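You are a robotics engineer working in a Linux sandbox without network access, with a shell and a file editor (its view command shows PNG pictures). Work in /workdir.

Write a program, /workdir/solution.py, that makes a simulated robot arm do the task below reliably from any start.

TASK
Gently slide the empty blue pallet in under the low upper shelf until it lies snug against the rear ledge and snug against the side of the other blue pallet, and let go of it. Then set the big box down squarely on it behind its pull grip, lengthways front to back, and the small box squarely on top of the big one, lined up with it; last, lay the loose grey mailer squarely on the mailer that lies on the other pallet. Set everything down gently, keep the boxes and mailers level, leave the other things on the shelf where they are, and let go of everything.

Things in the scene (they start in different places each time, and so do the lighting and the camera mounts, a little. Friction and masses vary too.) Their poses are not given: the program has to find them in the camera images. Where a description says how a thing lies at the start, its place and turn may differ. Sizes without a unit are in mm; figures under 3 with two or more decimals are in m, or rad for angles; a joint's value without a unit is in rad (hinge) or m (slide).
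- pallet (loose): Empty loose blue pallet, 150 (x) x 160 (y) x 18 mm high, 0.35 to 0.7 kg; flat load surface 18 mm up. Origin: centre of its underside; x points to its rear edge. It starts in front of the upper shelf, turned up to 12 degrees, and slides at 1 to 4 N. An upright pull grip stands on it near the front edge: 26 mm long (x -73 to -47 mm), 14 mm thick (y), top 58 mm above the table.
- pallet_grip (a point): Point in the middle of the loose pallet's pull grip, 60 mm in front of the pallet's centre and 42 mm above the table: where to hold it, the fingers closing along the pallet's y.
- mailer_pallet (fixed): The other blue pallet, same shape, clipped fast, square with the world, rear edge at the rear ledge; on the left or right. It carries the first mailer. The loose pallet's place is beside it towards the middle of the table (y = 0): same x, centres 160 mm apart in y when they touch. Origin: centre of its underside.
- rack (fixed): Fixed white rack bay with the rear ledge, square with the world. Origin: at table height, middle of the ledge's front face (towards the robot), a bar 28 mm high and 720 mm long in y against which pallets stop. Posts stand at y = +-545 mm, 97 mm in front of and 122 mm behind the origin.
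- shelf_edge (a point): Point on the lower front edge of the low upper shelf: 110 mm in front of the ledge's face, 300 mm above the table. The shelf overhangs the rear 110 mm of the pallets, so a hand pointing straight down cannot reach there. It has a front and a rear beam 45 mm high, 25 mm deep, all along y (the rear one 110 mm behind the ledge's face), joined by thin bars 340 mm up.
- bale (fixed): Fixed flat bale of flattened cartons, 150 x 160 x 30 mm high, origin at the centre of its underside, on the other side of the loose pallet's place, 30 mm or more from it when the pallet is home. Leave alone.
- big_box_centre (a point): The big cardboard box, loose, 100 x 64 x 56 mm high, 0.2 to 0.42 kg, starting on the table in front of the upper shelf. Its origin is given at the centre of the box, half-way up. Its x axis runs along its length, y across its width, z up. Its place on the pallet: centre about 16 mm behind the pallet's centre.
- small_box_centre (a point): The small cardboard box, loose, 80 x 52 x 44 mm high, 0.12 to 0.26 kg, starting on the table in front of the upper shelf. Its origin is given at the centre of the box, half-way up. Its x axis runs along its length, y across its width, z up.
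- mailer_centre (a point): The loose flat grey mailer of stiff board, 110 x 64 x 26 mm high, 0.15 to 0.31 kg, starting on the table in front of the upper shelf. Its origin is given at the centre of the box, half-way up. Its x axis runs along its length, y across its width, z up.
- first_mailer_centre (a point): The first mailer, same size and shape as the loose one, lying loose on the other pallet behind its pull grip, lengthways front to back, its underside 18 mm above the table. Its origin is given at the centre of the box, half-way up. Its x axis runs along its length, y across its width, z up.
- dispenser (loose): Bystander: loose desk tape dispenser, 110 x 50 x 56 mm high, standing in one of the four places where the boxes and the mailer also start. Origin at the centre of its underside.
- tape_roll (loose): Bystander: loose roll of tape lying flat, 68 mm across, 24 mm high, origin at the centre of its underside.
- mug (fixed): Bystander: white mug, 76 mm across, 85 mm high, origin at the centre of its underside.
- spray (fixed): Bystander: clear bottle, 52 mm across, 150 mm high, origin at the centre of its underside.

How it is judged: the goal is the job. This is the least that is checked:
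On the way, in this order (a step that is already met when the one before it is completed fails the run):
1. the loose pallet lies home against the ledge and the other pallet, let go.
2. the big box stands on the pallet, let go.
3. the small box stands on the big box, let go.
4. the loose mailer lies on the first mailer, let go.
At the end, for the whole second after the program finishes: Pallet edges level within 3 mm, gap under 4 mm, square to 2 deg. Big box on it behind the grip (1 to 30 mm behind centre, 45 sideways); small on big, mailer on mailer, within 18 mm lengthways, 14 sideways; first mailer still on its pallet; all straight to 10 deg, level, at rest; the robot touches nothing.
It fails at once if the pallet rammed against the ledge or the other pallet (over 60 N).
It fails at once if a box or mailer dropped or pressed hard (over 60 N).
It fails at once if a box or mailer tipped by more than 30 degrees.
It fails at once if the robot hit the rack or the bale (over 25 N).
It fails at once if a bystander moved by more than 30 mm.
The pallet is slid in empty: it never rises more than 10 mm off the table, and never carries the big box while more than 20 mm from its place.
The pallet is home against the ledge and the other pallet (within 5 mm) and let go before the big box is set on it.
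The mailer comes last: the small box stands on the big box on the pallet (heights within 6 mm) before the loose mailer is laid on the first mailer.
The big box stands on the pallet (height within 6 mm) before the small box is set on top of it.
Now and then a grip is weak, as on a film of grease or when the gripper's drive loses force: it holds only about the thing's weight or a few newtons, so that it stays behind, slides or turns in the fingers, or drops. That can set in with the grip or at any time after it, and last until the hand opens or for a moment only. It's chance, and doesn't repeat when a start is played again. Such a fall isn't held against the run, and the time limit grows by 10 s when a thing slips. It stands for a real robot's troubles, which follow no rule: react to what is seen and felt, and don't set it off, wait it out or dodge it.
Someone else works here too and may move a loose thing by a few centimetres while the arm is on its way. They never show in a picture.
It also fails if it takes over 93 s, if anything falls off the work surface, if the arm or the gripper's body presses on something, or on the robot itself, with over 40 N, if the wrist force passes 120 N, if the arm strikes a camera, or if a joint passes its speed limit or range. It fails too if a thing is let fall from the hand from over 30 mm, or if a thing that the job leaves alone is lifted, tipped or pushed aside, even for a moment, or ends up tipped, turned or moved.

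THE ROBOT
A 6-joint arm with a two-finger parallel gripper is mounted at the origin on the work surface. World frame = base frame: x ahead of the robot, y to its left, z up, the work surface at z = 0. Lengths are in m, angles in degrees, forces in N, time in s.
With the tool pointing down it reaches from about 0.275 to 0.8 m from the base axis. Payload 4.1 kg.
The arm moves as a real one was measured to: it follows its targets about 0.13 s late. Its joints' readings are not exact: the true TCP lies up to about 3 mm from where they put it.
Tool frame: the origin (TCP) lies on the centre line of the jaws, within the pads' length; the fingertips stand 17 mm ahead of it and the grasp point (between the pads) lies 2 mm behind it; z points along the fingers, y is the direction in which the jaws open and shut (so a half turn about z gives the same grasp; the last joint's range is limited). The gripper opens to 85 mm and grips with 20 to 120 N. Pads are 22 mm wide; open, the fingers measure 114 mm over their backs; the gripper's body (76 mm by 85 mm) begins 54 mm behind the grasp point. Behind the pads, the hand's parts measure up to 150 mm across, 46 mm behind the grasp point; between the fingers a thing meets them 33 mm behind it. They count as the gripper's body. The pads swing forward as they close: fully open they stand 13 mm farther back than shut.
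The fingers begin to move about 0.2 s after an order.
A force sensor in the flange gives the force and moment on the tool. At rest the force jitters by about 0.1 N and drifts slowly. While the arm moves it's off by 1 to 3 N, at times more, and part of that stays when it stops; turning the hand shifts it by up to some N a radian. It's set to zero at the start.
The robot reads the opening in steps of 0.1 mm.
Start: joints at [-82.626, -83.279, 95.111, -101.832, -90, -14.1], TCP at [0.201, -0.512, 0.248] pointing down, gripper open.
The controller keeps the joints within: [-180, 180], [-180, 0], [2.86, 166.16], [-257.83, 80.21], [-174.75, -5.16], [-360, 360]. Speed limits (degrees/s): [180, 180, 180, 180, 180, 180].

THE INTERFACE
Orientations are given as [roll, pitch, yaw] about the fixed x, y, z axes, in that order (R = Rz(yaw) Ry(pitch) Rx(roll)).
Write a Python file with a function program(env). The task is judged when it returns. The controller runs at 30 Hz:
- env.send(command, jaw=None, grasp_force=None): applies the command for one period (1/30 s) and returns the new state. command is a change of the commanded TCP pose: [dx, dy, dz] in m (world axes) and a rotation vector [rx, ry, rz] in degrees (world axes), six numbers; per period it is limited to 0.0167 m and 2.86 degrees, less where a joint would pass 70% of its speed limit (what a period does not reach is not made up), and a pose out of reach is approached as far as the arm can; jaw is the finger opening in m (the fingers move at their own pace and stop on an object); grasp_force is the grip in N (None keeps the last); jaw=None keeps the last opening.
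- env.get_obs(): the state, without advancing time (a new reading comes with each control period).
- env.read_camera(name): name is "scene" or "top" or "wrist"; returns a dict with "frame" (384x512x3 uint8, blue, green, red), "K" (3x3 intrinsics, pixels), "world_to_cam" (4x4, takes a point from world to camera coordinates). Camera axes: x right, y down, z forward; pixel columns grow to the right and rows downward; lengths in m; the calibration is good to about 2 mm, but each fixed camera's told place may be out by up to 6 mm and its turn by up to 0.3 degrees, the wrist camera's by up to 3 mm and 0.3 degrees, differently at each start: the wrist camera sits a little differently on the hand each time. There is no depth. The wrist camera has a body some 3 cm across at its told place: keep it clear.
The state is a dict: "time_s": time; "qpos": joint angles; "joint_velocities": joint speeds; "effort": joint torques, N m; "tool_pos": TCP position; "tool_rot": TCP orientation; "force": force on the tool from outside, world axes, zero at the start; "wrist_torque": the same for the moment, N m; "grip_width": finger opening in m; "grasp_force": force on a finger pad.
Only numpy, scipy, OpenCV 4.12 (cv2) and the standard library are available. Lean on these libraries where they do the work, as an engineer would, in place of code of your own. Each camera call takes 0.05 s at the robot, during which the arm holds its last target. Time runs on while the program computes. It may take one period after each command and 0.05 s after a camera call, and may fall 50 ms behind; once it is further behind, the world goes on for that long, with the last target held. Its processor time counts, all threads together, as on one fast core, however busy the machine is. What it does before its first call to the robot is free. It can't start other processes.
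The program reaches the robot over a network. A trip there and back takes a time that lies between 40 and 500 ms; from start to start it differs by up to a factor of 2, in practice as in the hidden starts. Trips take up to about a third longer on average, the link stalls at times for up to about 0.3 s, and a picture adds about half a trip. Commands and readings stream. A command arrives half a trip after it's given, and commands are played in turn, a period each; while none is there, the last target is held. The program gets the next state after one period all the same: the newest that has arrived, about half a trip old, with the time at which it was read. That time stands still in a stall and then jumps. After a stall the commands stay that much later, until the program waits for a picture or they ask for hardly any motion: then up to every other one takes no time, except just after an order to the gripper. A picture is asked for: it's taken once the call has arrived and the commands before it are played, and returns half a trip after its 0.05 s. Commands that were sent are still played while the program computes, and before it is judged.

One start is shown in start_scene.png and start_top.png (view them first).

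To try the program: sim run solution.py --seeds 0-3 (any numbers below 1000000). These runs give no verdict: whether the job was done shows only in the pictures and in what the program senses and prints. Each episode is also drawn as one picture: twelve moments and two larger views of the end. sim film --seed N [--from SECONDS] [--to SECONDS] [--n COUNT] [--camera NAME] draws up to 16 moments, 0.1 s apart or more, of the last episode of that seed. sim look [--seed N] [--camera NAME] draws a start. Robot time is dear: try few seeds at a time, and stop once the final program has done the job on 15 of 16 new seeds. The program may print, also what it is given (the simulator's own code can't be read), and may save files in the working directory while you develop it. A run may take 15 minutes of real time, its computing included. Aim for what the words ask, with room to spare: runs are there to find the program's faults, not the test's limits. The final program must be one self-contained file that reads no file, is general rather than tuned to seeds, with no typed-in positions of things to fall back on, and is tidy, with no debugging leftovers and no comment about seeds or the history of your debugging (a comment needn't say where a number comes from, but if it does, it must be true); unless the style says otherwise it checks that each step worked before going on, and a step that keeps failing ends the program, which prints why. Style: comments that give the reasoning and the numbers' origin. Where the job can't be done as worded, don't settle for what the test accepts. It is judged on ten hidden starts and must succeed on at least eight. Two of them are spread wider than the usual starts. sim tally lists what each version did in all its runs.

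View /workdir/start_scene.png

View /workdir/start_top.png

```bash
cd /workdir; ls -la; sim --help; sim run --help; sim look --help; sim film --help; nproc; python3 -V
```

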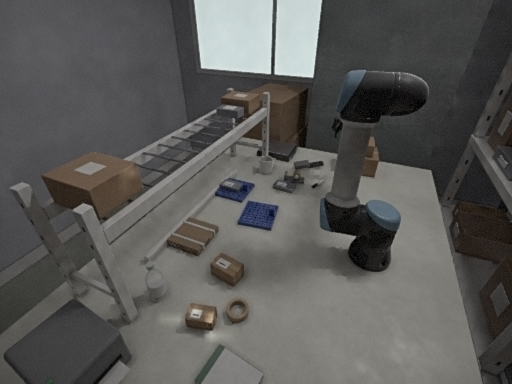

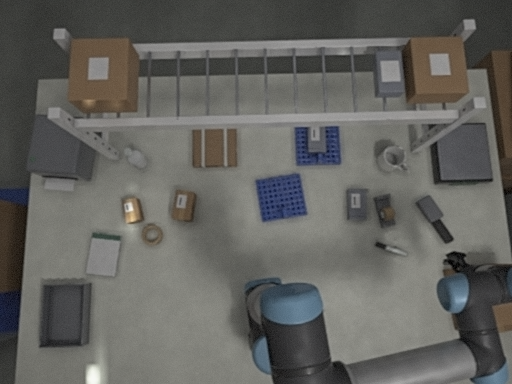

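```text
total 528
drwxr-xr-x  3 agent agent   4096 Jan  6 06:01 .
drwxr-xr-x 23 root  root    4096 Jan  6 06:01 ..
drwxr-xr-x  2 agent agent   4096 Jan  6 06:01 pics
-rw-r--r--  1 agent agent 260221 Jan  1  1970 start_scene.png
-rw-r--r--  1 agent agent 265336 Jan  1  1970 start_top.png
usage: sim [-h] {run,look,film,tally} ...

positional arguments:
  {run,look,film,tally}

options:
  -h, --help            show this help message and exit
usage: sim run [-h] [--seeds SEEDS] [--film] program

positional arguments:
  program

options:
  -h, --help     show this help message and exit
  --seeds SEEDS
  --film
usage: sim look [-h] [--seed SEED] [--camera CAMERA]

options:
  -h, --help       show this help message and exit
  --seed SEED
  --camera CAMERA
usage: sim film [-h] [--seed SEED] [--from START] [--to STOP] [--n N]
                [--camera CAMERA]

options:
  -h, --help       show this help message and exit
  --seed SEED
  --from START
  --to STOP
  --n N
  --camera CAMERA
4
Python 3.13.15
```

```bash
cd /workdir; for s in 0 1 2 3; do sim look --seed $s; done; sim look --seed 0 --camera wrist; sim look --seed 0 --camera top; ls -la pics; sim tally; python3 -c "import scipy,cv2,numpy;print(scipy.__version__,numpy.__version__); import matplotlib"
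```

```text
picture: /workdir/pics/look_1.png
picture: /workdir/pics/look_2.png
picture: /workdir/pics/look_3.png
picture: /workdir/pics/look_4.png
picture: /workdir/pics/look_5.png
picture: /workdir/pics/look_6.png
total 1508
drwxr-xr-x 2 agent agent   4096 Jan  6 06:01 .
drwxr-xr-x 3 agent agent   4096 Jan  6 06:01 ..
-rw-r--r-- 1 agent agent 249261 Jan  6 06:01 look_1.png
-rw-r--r-- 1 agent agent 255325 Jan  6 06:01 look_2.png
-rw-r--r-- 1 agent agent 255012 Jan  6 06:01 look_3.png
-rw-r--r-- 1 agent agent 257655 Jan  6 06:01 look_4.png
-rw-r--r-- 1 agent agent 244774 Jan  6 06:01 look_5.png
-rw-r--r-- 1 agent agent 264346 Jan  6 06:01 look_6.png
no runs yet
1.16.1 2.3.5
Traceback (most recent call last):
  File "<string>", line 1, in <module>
    import scipy,cv2,numpy;print(scipy.__version__,numpy.__version__); import matplotlib
                                                                       ^^^^^^^^^^^^^^^^^
ModuleNotFoundError: No module named 'matplotlib'
```

```bash
cd /workdir; for s in 0 1 2 3 4 5 6 7; do sim look --seed $s --camera top; done; python3 -c "
import cv2,numpy as np
I=[cv2.imread(f'pics/look_{i}.png') for i in range(7,15)]
cv2.imwrite('m.png',np.vstack([np.hstack(I[0:3]),np.hstack(I[3:6]),np.hstack(I[6:8]+[cv2.imread('pics/look_5.png')])]))
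cv2.imwrite('b.png',cv2.resize(cv2.imread('start_top.png'),None,fx=3,fy=3,interpolation=cv2.INTER_CUBIC))
cv2.imwrite('c.png',cv2.resize(cv2.imread('start_scene.png'),None,fx=3,fy=3,interpolation=cv2.INTER_CUBIC))
"
```

View /workdir/m.png

View /workdir/b.png

View /workdir/c.png

```text
picture: /workdir/pics/look_7.png
picture: /workdir/pics/look_8.png
picture: /workdir/pics/look_9.png
picture: /workdir/pics/look_10.png
picture: /workdir/pics/look_11.png
picture: /workdir/pics/look_12.png
picture: /workdir/pics/look_13.png
picture: /workdir/pics/look_14.png
```

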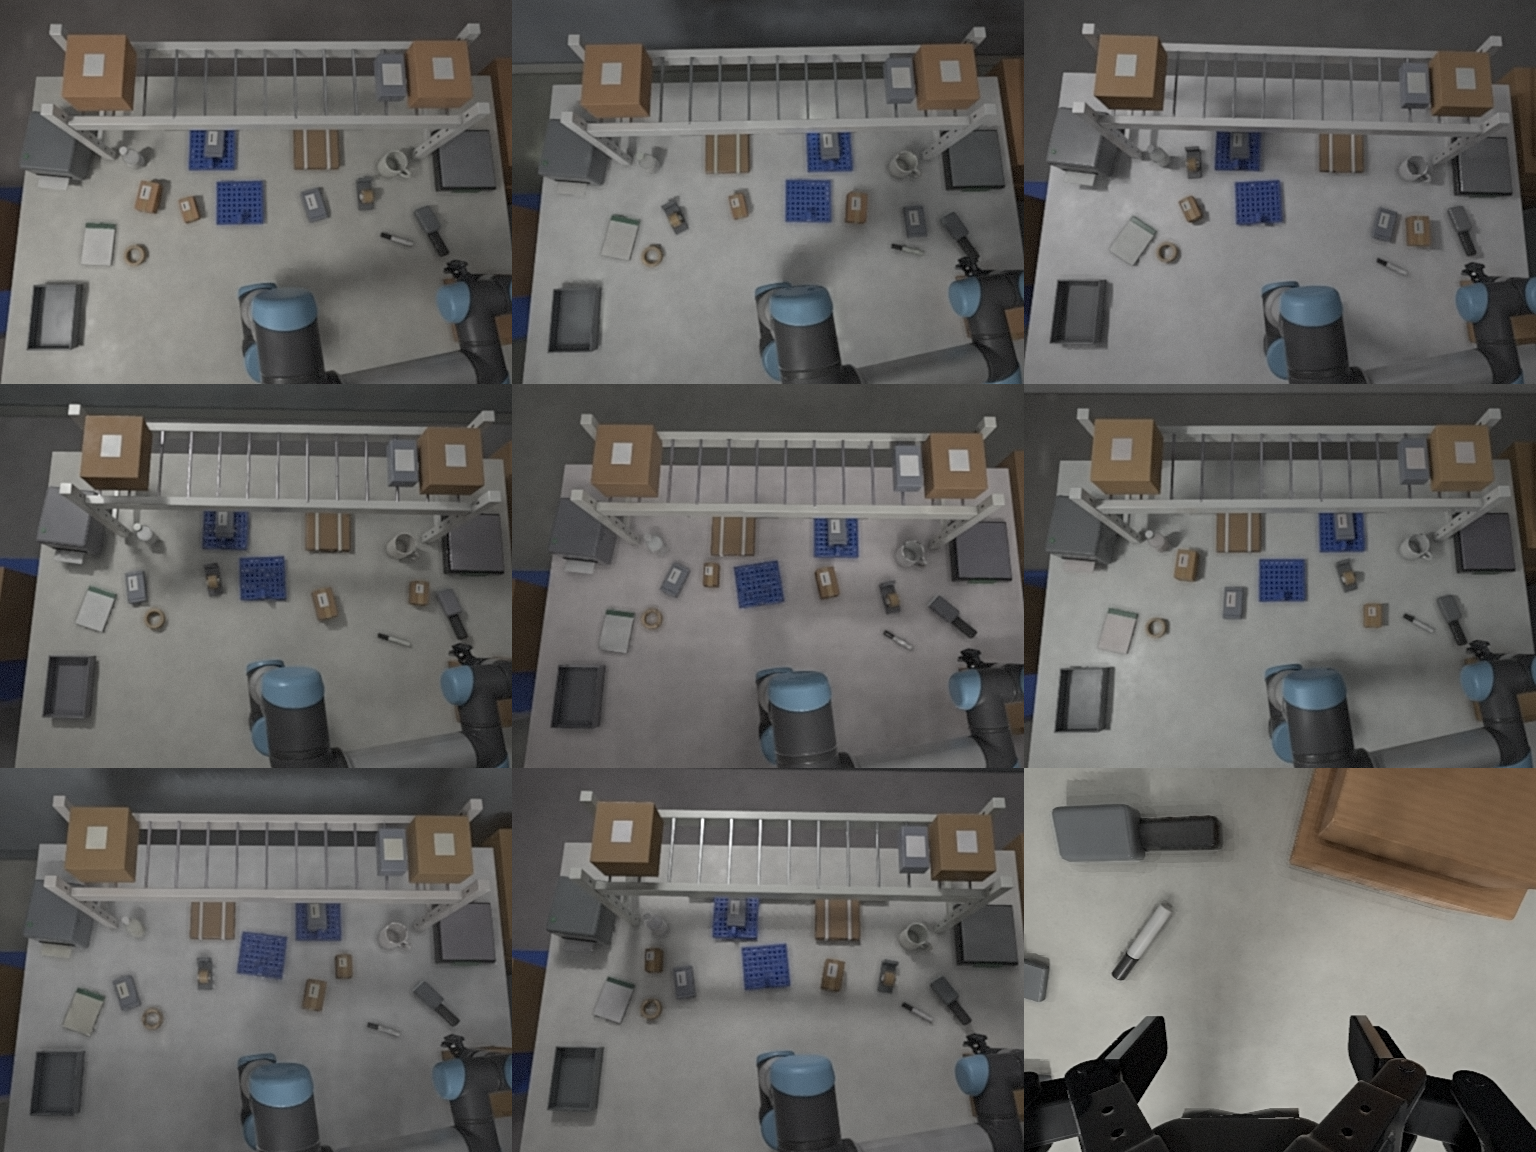

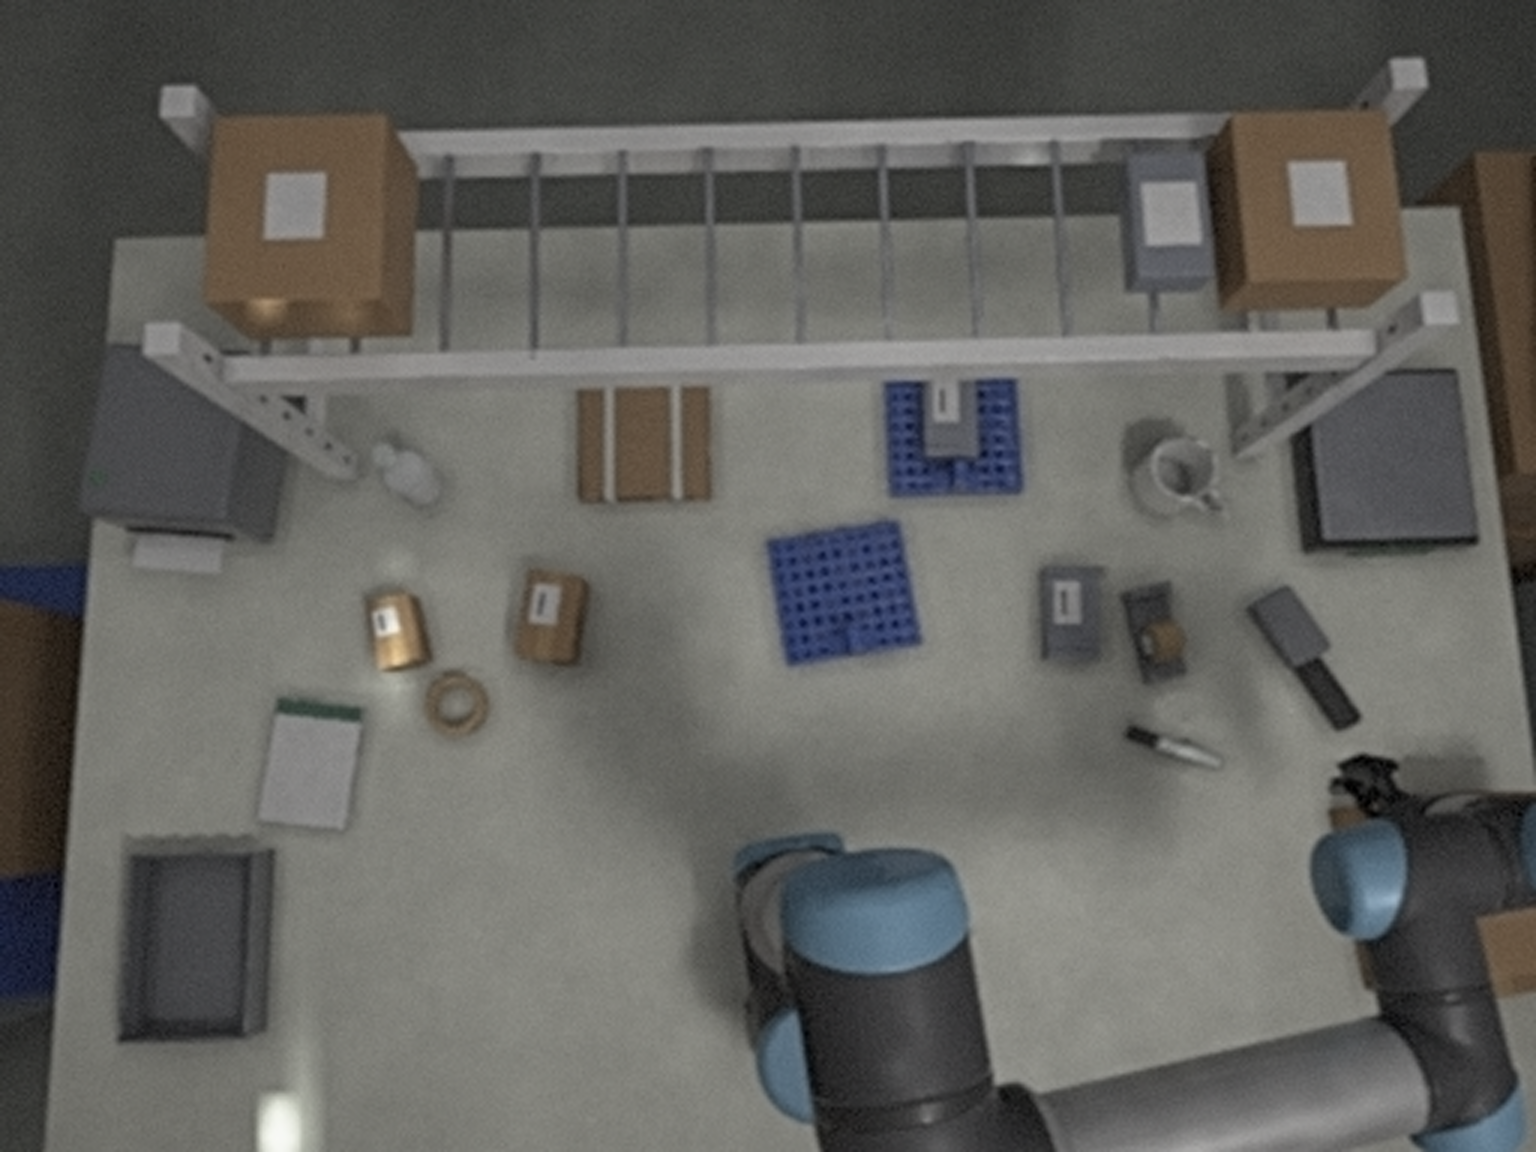

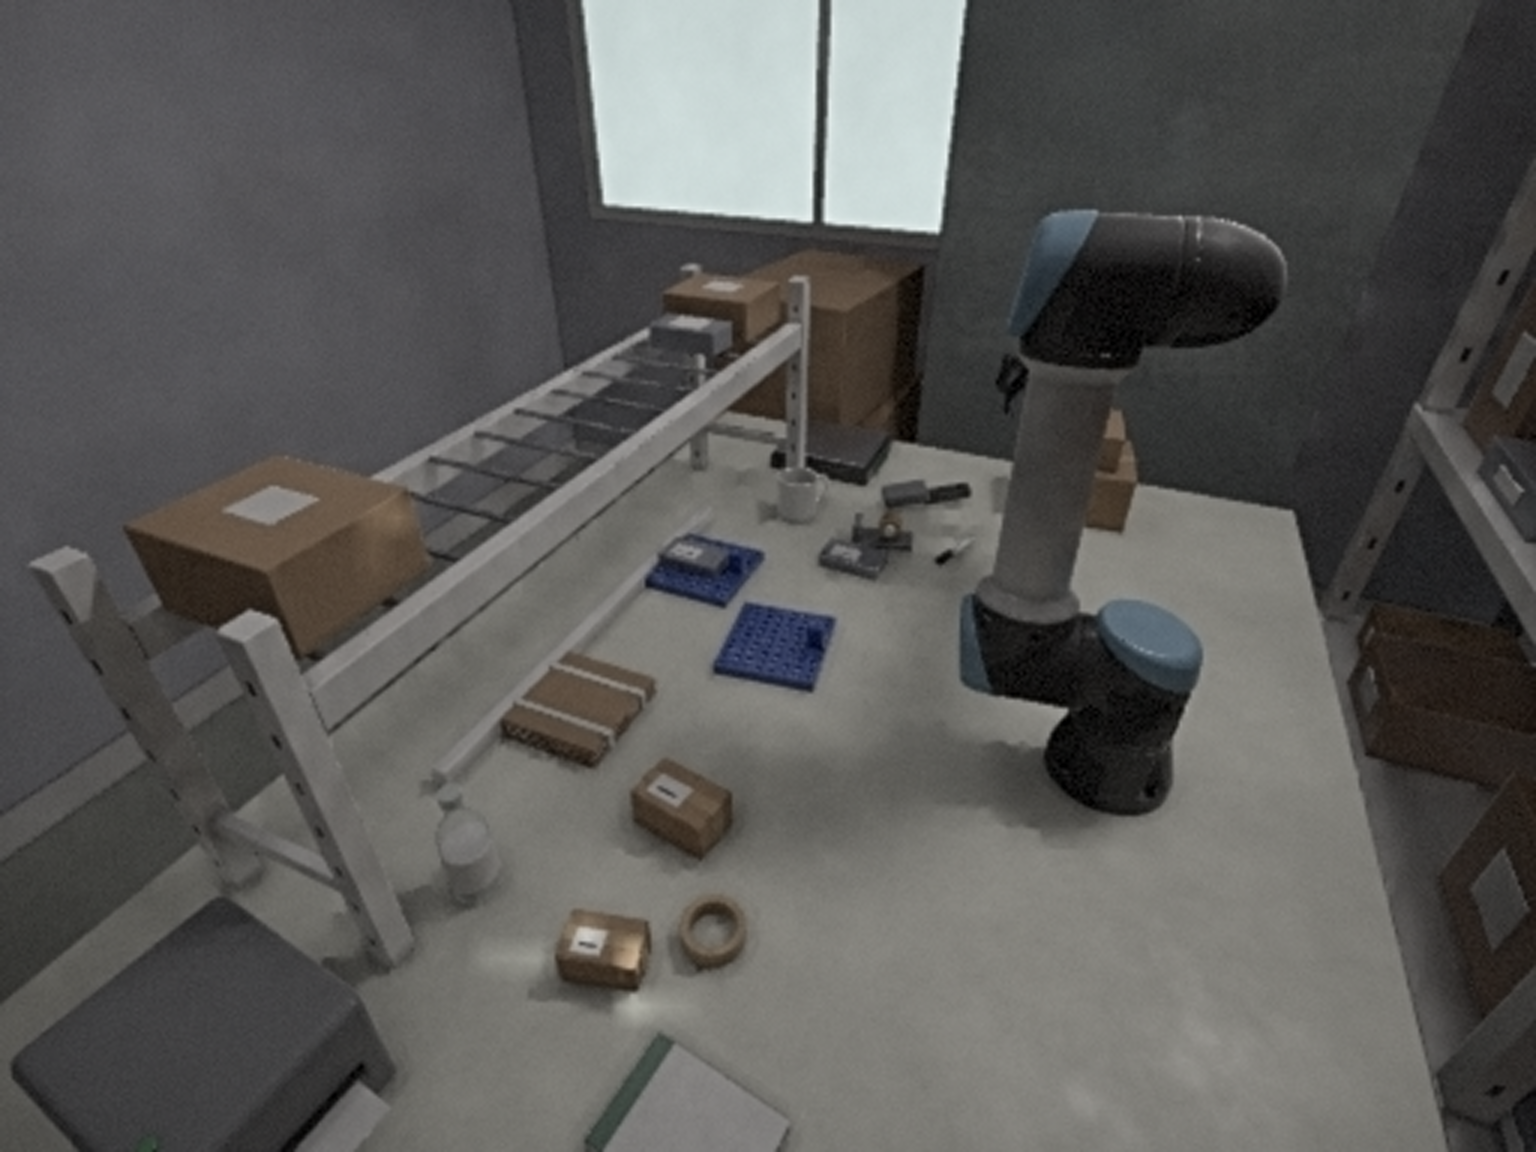

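```bash
cd /workdir; mkdir -p data; cat > probe0.py <<'E'
import numpy as np, pickle, time, os
def program(env):
    o=env.get_obs(); print(o)
    d={'obs':o}
    for n in ('top','scene','wrist'):
        d[n]=env.read_camera(n); print(n,d[n]['K'],np.linalg.inv(d[n]['world_to_cam']).round(4),env.get_obs()['time_s'], list(d[n]))
    for i in range(8): print(env.send([0]*6)['time_s'])
    k=len(os.listdir('data'))
    pickle.dump(d,open('data/p0_%d.pkl'%(int(abs(d['top']['world_to_cam'][0,3])*1e6)),'wb'))
E
sim run probe0.py --seeds 0; ls data
```

```text
seed 0: ran (1.97 s)
  peaks (forces smoothed over 0.04 s; joint_speed as a share of its limit): {'wrist_N': 0.02, 'joint_speed': 0.0}
  printed:
    {'time_s': 0.0, 'qpos': array([ -82.62624364,  -83.27941552,   95.11145236, -101.83155975,
            -90.00021046,  -14.1009497 ]), 'joint_velocities': array([ 0.08646901, -0.04477925, -0.17737648, -0.06175037, -0.1379476 ,
           -0.01277985]), 'effort': array([ 1.14625490e-03, -2.80058909e+01, -2.26832630e+01, -2.51851433e+00,
            5.98330130e-04,  1.44901609e-03]), 'tool_pos': array([ 0.20134891, -0.51179685,  0.24830186]), 'tool_rot': array([ 1.79999912e+02,  5.13988903e-04, -6.85252939e+01]), 'force': array([0., 0., 0.]), 'wrist_torque': array([-4.54392508e-05, -6.39344776e-04,  3.86746304e-04]), 'grasp_force': 0.0, 'grip_width': 0.085396}
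    top [[378.14012618   0.         260.98707054]
     [  0.         378.14012618 193.26058877]
     [  0.           0.           1.        ]] [[-0.0073 -0.9826  0.1857  0.2641]
     [-1.      0.0068 -0.003   0.0157]
     [ 0.0017 -0.1857 -0.9826  1.3079]
     [ 0.      0.      0.      1.    ]] 0.1 ['frame', 'K', 'world_to_cam']
    scene [[264.1724889    0.         256.47683129]
     [  0.         264.1724889  185.54108975]
     [  0.           0.           1.        ]] [[-0.9018 -0.2563  0.348   0.0943]
     [-0.4322  0.5254 -0.7329  0.7947]
     [ 0.005  -0.8113 -0.5846  0.7859]
     [ 0.      0.      0.      1.    ]] 0.2083 ['frame', 'K', 'world_to_cam']
    wrist [[304.31597532   0.         255.93752499]
     [  0.         304.31597532 194.57340671]
     [  0.           0.           1.        ]] [[-9.305e-01 -3.526e-01 -9.980e-02  2.128e-01]
     [-3.664e-01  8.957e-01  2.520e-01 -5.789e-01]
     [ 5.000e-04  2.710e-01 -9.626e-01  3.742e-01]
     [ 0.000e+00  0.000e+00  0.000e+00  1.000e+00]] 0.35 ['frame', 'K', 'world_to_cam']
    0.3917
    0.4167
    0.45
    0.4917
    0.5167
    0.55
    0.5917
    0.625
seed 0 drawn, picture: /workdir/pics/film_1_0.png
1 run
p0_15403.pkl
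```

```bash
cd /workdir; cat > kin.py <<'E'
import numpy as np
from scipy.spatial.transform import Rotation as Rot
from scipy.optimize import least_squares
D=[.1625,0,0,.1333,.0997,.0996];A=[0,-.425,-.3922,0,0,0];AL=[np.pi/2,0,0,np.pi/2,-np.pi/2,0]
def frames(q):
    T=np.diag([-1.,-1,1,1]);out=[]
    for i in range(6):
        c,s,ca,sa=np.cos(q[i]),np.sin(q[i]),np.cos(AL[i]),np.sin(AL[i])
        T=T@np.array([[c,-s*ca,s*sa,A[i]*c],[s,c*ca,-c*sa,A[i]*s],[0,sa,ca,D[i]],[0,0,0,1]]);out.append(T)
    return out
q0=np.radians([-82.626,-83.279,95.111,-101.832,-90,-14.1])
if __name__=='__main__':
    for T in frames(q0):print(T[:3,3].round(4))
    print(frames(q0)[-1].round(3))
    import pickle,glob
    d=pickle.load(open(glob.glob('data/p0*')[0],'rb'))
    c=d['top'];Ti=np.linalg.inv(c['world_to_cam'])
    def bp(u,v,z):
        r=Ti[:3,:3]@np.linalg.solve(c['K'],[u,v,1]);return (Ti[:3,3]+r*(z-Ti[2,3])/r[2]).round(3)
    for n,p in dict(fixedfront=(213,169,.018),pal=(241,202,.018),palfront=(241,223,.018),big=(149,195,.056),small=(189,208,.044),mail=(314,204,.026),disp=(366,195,.03),mug=(396,163,.08),spray=(133,160,.05),tape=(135,254,.02),bale=(317,168,.03)).items():print(n,bp(*p))
E
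python3 kin.py
```

```text
[0.     0.     0.1625]
[ 0.0064 -0.0493  0.5846]
[ 0.0557 -0.43    0.5042]
[ 0.1878 -0.4129  0.5042]
[ 0.2006 -0.5118  0.5042]
[ 0.2006 -0.5118  0.4046]
[[-0.931 -0.366  0.     0.201]
 [-0.366  0.931  0.    -0.512]
 [-0.     0.    -1.     0.405]
 [ 0.     0.     0.     1.   ]]
fixedfront [0.596 0.18  0.018]
pal [0.478 0.081 0.018]
palfront [0.405 0.081 0.018]
big [0.497 0.389 0.056]
small [0.454 0.255 0.044]
mail [ 0.468 -0.17   0.026]
disp [ 0.497 -0.349  0.03 ]
mug [ 0.596 -0.442  0.08 ]
spray [0.621 0.451 0.05 ]
tape [0.303 0.437 0.02 ]
bale [ 0.594 -0.184  0.03 ]
```

```bash
cd /workdir; rm data/*; cat > probe0.py <<'E'
import numpy as np, pickle, os
def program(env):
    d={n:env.read_camera(n) for n in ('top','scene')}
    t0=env.get_obs()['time_s']; env.read_camera('wrist'); print(env.get_obs()['time_s']-t0)
    pickle.dump(d,open('data/p0_%d.pkl'%(int(abs(d['top']['world_to_cam'][0,3])*1e7)),'wb'))
E
sim run probe0.py --seeds 0-19 | grep -A1 printed | grep -v -e printed -e '--' | xargs; ls data | wc -l
cat > v.py <<'E'
import pickle,glob,cv2,numpy as np
fs=sorted(glob.glob('data/p0*'));I=[]
for f in fs:
    c=pickle.load(open(f,'rb'))['top']
    r=.0016;X=.75-np.arange(310)*r;Y=.62-np.arange(775)*r
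    P=np.stack([*np.meshgrid(X,Y,indexing='ij'),np.full((310,775),.035),np.ones((310,775))],-1)
    u=P@(c['K']@c['world_to_cam'][:3]).T;u=(u[...,:2]/u[...,2:]).astype('f4')
    I.append(cv2.remap(c['frame'],u,None,cv2.INTER_CUBIC))
for k in range(2):cv2.imwrite(f'm{k}.png',np.vstack([np.hstack(I[10*k+2*i:10*k+2*i+2]) for i in range(5)]))
E
python3 v.py
```

View /workdir/m0.png

View /workdir/m1.png

```text
0.14169999999999996 0.15000000000000002 0.11670000000000003 0.1417 0.10829999999999998 0.13329999999999997 0.15000000000000002 0.11669999999999997 0.1333 0.12500000000000003 0.13330000000000003 0.12499999999999997 0.18330000000000002 0.12499999999999997 0.1417 0.10829999999999998 0.1583 0.175 0.14170000000000005 0.14999999999999997
20
```

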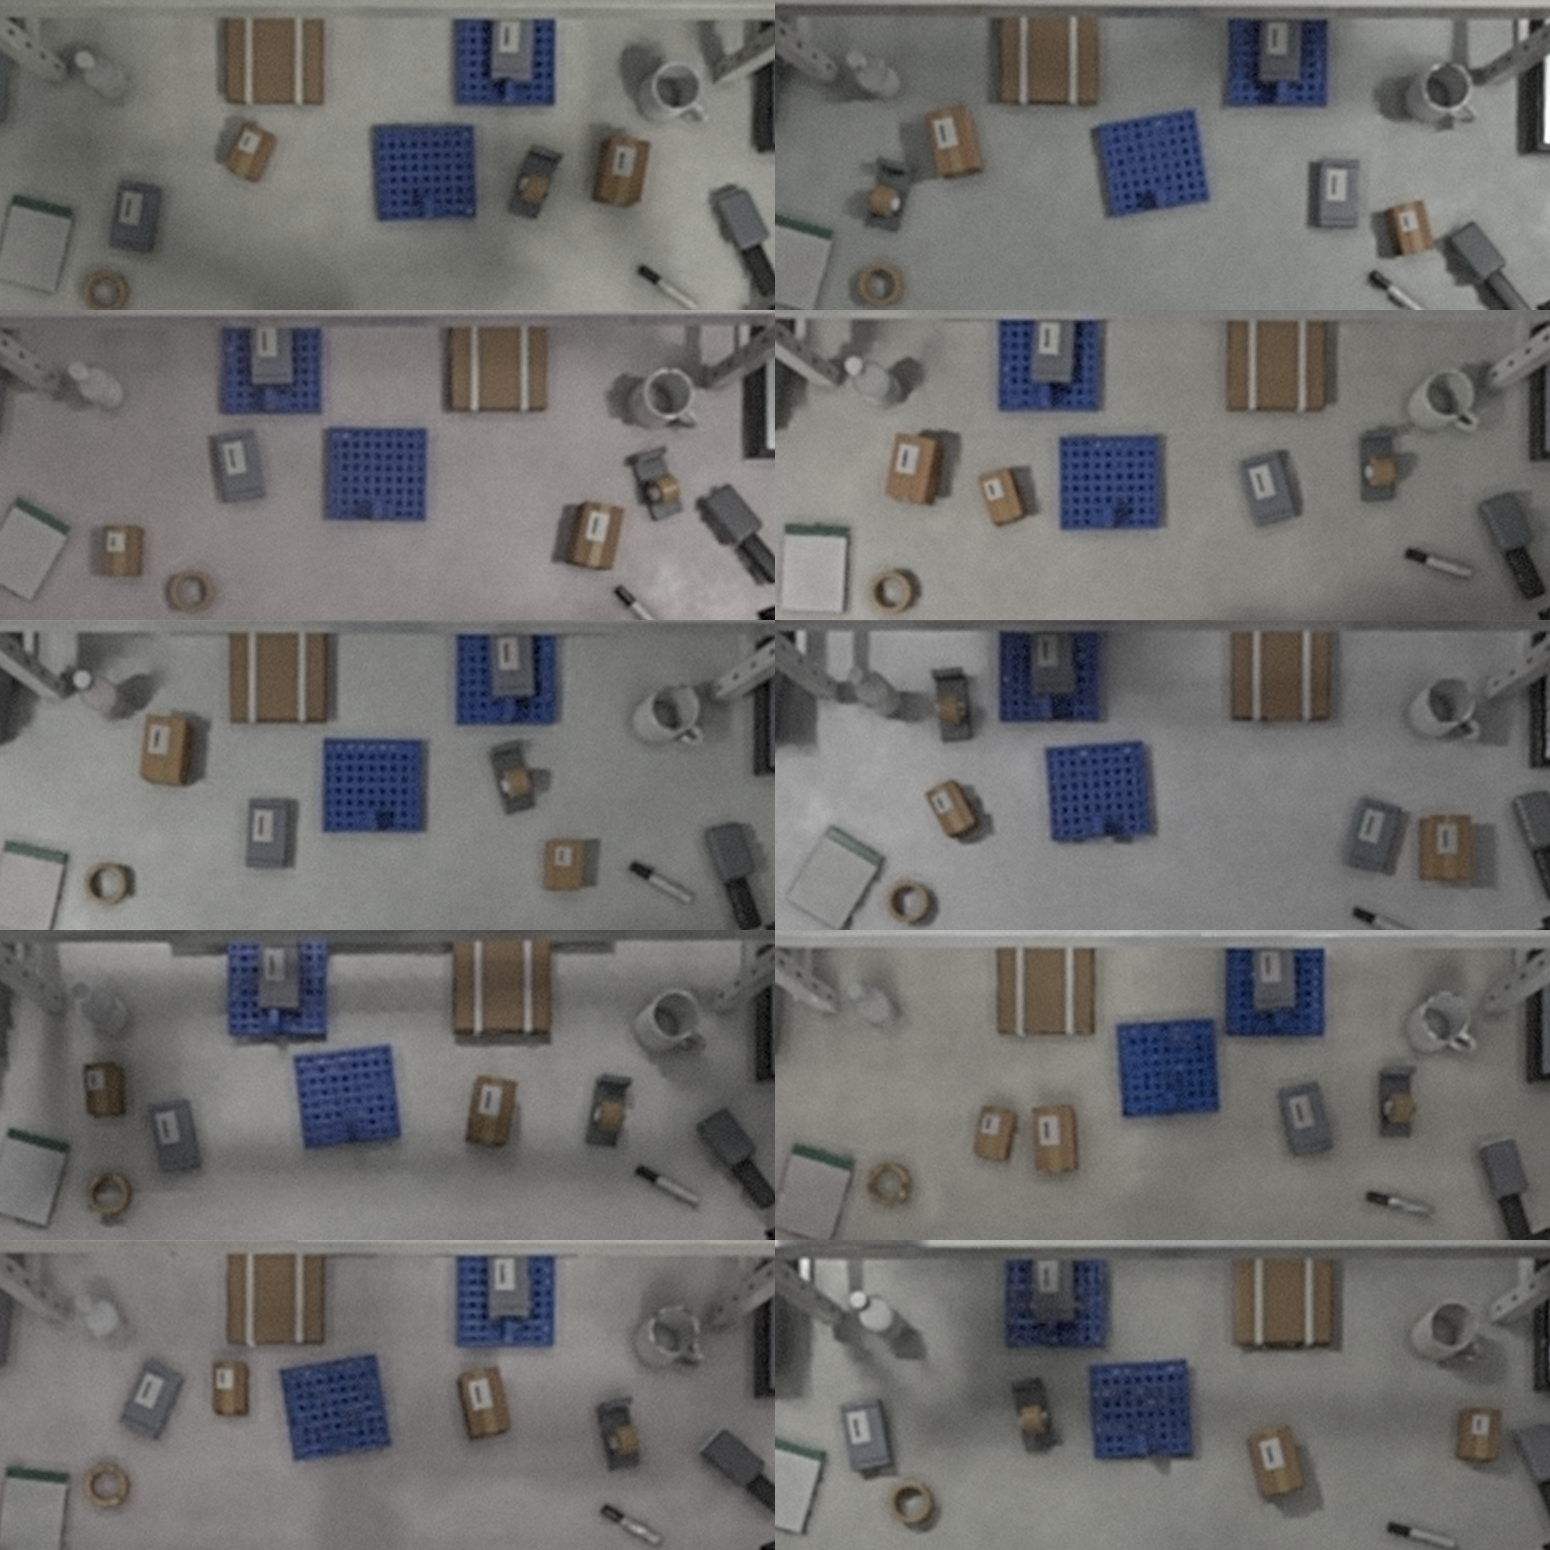

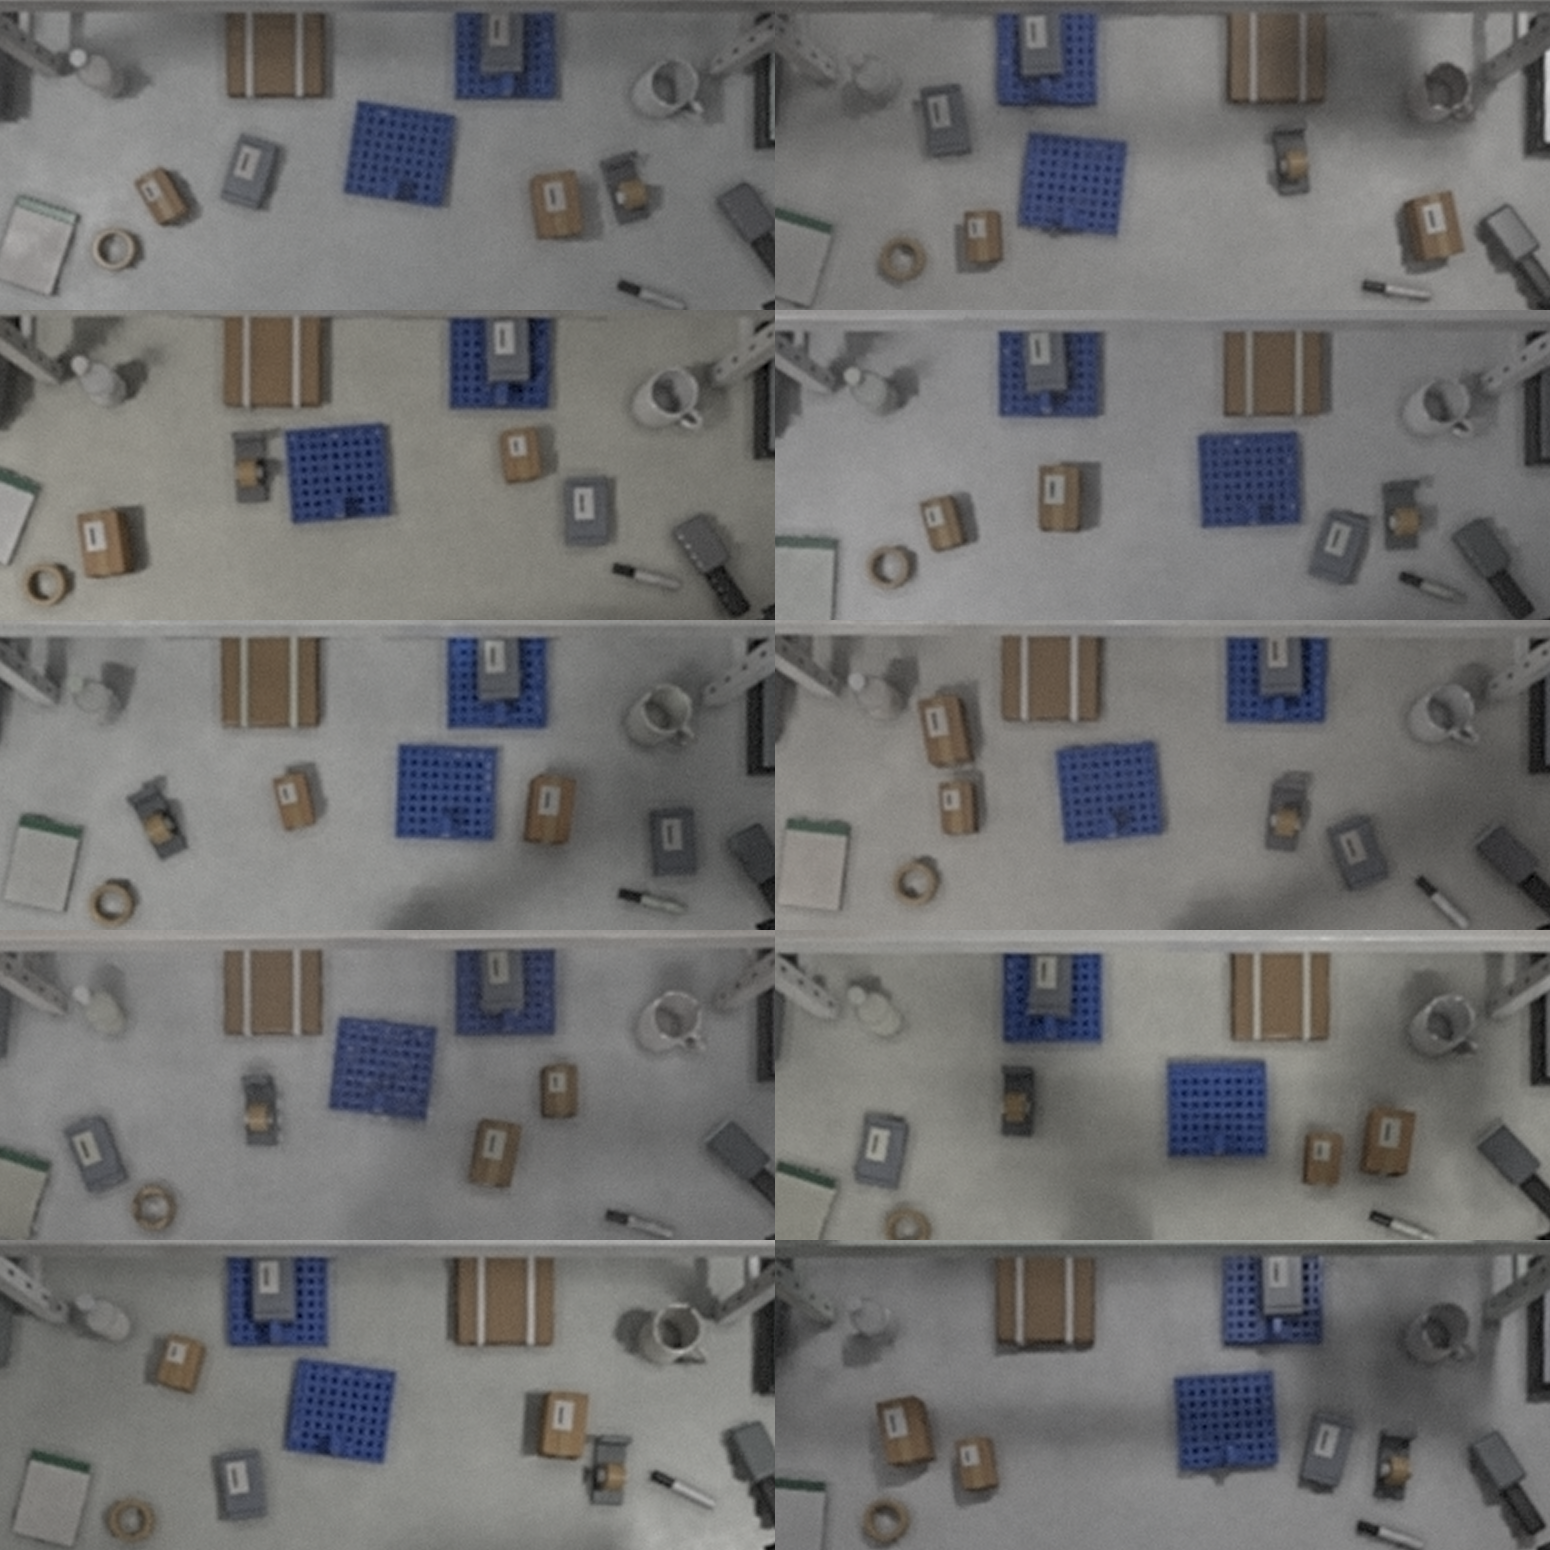

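```bash
cd /workdir; cat > ik.py <<'E'
from kin import *
def hand(yaw,tilt): return (Rot.from_euler('z',yaw,degrees=True)*Rot.from_euler('y',-tilt,degrees=True)*Rot.from_euler('x',180,degrees=True)).as_matrix()
F=np.array([[0,-1,0],[1,0,0],[0,0,1.]])
T=frames(q0)[-1]; F=T[:3,:3].T@hand(-68.525,0); F=F.round()
def tcp(q):
    T=frames(q)[-1];return T[:3,3]+T[:3,2]*.1563,T[:3,:3]@F
def ik(p,R,q):
    def f(q):
        a,b=tcp(q);return np.r_[a-p,.3*Rot.from_matrix(b@R.T).as_rotvec()]
    return least_squares(f,q).x
if __name__=='__main__':
  print(hand(0,40).round(2))
  for tilt in(20,38):
   for x,y,z,yaw in [(.40,0,.047,0),(.38,.1,.047,-12),(.38,-.1,.047,12),(.42,.17,.03,25),(.42,.17,.03,-25),(.42,-.17,.03,25),(.42,-.17,.03,-25),(.38,.45,.03,-25),(.38,-.45,.03,25),(.38,-.2,.12,0),(.38,0,.12,0),(.69,0,.1,0),(.69,.18,.06,0)]:
    q=ik(np.array([x,y,z]),hand(yaw,tilt),np.radians([np.degrees(np.arctan2(y,x))-20,-80,130,-160,-90,0]))
    w=frames(q)[2][:3,3];print(tilt,x,y,z,yaw,np.degrees(q).round(),w.round(3),np.linalg.norm(w-[0,0,.1625]).round(3))
E
python3 ik.py
cat > probe1.py <<'E'
import numpy as np, pickle
from scipy.spatial.transform import Rotation as Rot
def hand(yaw,tilt): return Rot.from_euler('xyz',[180,-tilt,yaw],degrees=True)
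def program(env):
    o=env.get_obs();S=dict(p=o['tool_pos'].copy(),R=Rot.from_euler('xyz',o['tool_rot'],degrees=True));log=[];pics=[]
    def mv(p,R,v=.35,**k):
        p=np.array(p);dp=p-S['p'];dr=(R*S['R'].inv()).as_rotvec(degrees=True)
        n=int(30*max(1.5*np.linalg.norm(dp)/v,1.5*np.linalg.norm(dr)/70,.4));t=np.linspace(0,1,n+1);s=np.diff(3*t*t-2*t**3)
        for a in s: log.append(env.send(np.r_[dp*a,dr*a],**k))
        S['p'],S['R']=p,R
    def shot(name):
        for i in range(12): log.append(env.send([0]*6))
        c=env.read_camera('wrist');o=env.get_obs();pics.append((name,c,o));print(name,o['time_s'],(o['tool_pos']-S['p']).round(5),o['force'].round(2))
    def over(x,y,z,yaw,tilt,d):
        a=np.radians(tilt-16);w=np.radians(yaw)
        mv([x-d*np.sin(a)*np.cos(w),y-d*np.sin(a)*np.sin(w),z+d*np.cos(a)],hand(yaw,tilt))
    mv([.42,-.2,.2],hand(0,30))
    over(.468,-.17,.027,15,38,.08);shot('mail')
    over(.468,-.17,.027,15,38,.04);shot('mail')
    over(.468,-.17,.027,15,38,.1)
    over(.42,.08,.047,0,20,.12);shot('pal')
    over(.42,.08,.047,0,20,.05);shot('pal')
    over(.42,.08,.047,0,20,.12)
    over(.454,.255,.034,18,38,.08);shot('small')
    over(.497,.389,.046,-12,38,.08);shot('big')
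    over(.497,.389,.046,-12,38,.04);shot('big')
    mv([.48,.3,.14],hand(0,38))
    mv([.56,.1,.14],hand(0,38));shot('slot')
    mv([.65,.18,.10],hand(0,38));shot('first')
    pickle.dump((pics,log),open('data/p1.pkl','wb'))
E
sim run probe1.py --seeds 0
python3 -c "
import pickle,cv2,numpy as np
p,l=pickle.load(open('data/p1.pkl','rb'));I=[c['frame'] for n,c,o in p]
cv2.imwrite('m.png',np.vstack([np.hstack(I[i:i+3]) for i in (0,3,6)]))"
```

View /workdir/m.png

```text
[[ 0.77 -0.    0.64]
 [-0.   -1.   -0.  ]
 [ 0.64  0.   -0.77]]
20 0.4 0 0.047 0 [ -25.  -93.  151. -166.  -82.  -24.] [ 0.17  -0.08   0.256] 0.21
20 0.38 0.1 0.047 -12 [  -3.  -92.  150. -168.  -93.    8.] [ 0.194 -0.01   0.254] 0.214
20 0.38 -0.1 0.047 12 [ -47.  -96.  149. -155.  -73.  -57.] [ 0.13  -0.138  0.269] 0.218
20 0.42 0.17 0.03 25 [  -0.  -82.  144. -170.  -82.  -24.] [ 0.246 -0.     0.239] 0.258
20 0.42 0.17 0.03 -25 [  12.  -79.  138. -166. -102.   35.] [0.274 0.057 0.243] 0.291
20 0.42 -0.17 0.03 25 [ -51.  -83.  138. -150.  -71.  -75.] [ 0.175 -0.214  0.262] 0.294
20 0.42 -0.17 0.03 -25 [ -43.  -82.  144. -171.  -84.  -17.] [ 0.181 -0.167  0.238] 0.258
20 0.38 0.45 0.03 -25 [  45.  -64.  110. -144. -109.   69.] [0.325 0.323 0.258] 0.468
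20 0.38 -0.45 0.03 25 [ -72.  -65.  110. -132.  -70.  -97.] [ 0.143 -0.434  0.275] 0.471
20 0.38 -0.2 0.12 0 [ -56. -101.  138. -139.  -73.  -55.] [ 0.127 -0.192  0.341] 0.291
20 0.38 0 0.12 0 [ -27. -111.  147. -144.  -81.  -26.] [ 0.147 -0.075  0.33 ] 0.235
20 0.69 0 0.1 0 [ -13.  -65.  102. -147.  -86.  -12.] [ 0.481 -0.109  0.307] 0.514
20 0.69 0.18 0.06 0 [   4.  -58.   99. -151.  -92.    4.] [0.519 0.04  0.266] 0.531
38 0.4 0 0.047 0 [ -33.  -81.  163. -205.  -70.  -27.] [ 0.099 -0.065  0.194] 0.123
38 0.38 0.1 0.047 -12 [  -0.  -77.  160. -210.  -97.    9.] [ 0.146 -0.     0.188] 0.149
38 0.38 -0.1 0.047 12 [ -61.  -94.  160. -170.  -54.  -69.] [ 0.062 -0.112  0.226] 0.143
38 0.42 0.17 0.03 25 [  -6.  -72.  155. -207.  -71.  -26.] [ 0.18  -0.02   0.176] 0.182
38 0.42 0.17 0.03 -25 [  19.  -70.  144. -194. -115.   37.] [0.238 0.082 0.183] 0.253
38 0.42 -0.17 0.03 25 [ -62.  -80.  145. -157.  -52.  -86.] [ 0.113 -0.211  0.227] 0.248
38 0.42 -0.17 0.03 -25 [ -47.  -71.  154. -210.  -77.  -18.] [ 0.124 -0.135  0.173] 0.184
38 0.38 0.45 0.03 -25 [  52.  -59.  112. -153. -127.   73.] [0.281 0.357 0.214] 0.457
38 0.38 -0.45 0.03 25 [ -79.  -63.  111. -127.  -53. -107.] [ 0.088 -0.446  0.25 ] 0.463
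38 0.38 -0.2 0.12 0 [ -68. -104.  150. -152.  -55.  -63.] [ 0.063 -0.16   0.294] 0.217
38 0.38 0 0.12 0 [ -37. -116.  161. -167.  -68.  -31.] [ 0.075 -0.056  0.269] 0.142
38 0.69 0 0.1 0 [ -14.  -64.  114. -178.  -81.  -12.] [ 0.422 -0.109  0.242] 0.443
38 0.69 0.18 0.06 0 [   5.  -56.  110. -182.  -93.    4.] [0.466 0.04  0.2  ] 0.469
seed 0: ran (14.54 s)
  peaks (forces smoothed over 0.04 s; joint_speed as a share of its limit): {'wrist_N': 2.43, 'joint_speed': 0.57}
  printed:
    mail 2.575 [-1.e-05 -0.e+00  0.e+00] [-5.48 -3.86 -3.31]
    mail 3.5167 [-0.e+00 -1.e-05  0.e+00] [-6.24 -3.68 -2.61]
    pal 5.575 [ 0. -0. -0.] [-5.48 -2.78 -2.72]
    pal 6.5167 [-0.  0.  0.] [-5.54 -2.5  -1.64]
    small 8.1583 [-1.e-05 -1.e-05 -1.e-05] [-5.39 -4.05 -3.02]
    big 9.3583 [-1.e-05 -0.e+00 -1.e-05] [-4.44 -1.98 -3.06]
    big 10.3 [ 0.e+00 -0.e+00  1.e-05] [-4.36 -1.77 -2.6 ]
    slot 12.1583 [ 0. -0.  0.] [-4.5  -1.71 -3.62]
    first 13.2167 [-2.e-05 -0.e+00 -1.e-05] [-4.92 -2.99 -2.77]
seed 0 drawn, picture: /workdir/pics/film_22_0.png
1 run
```

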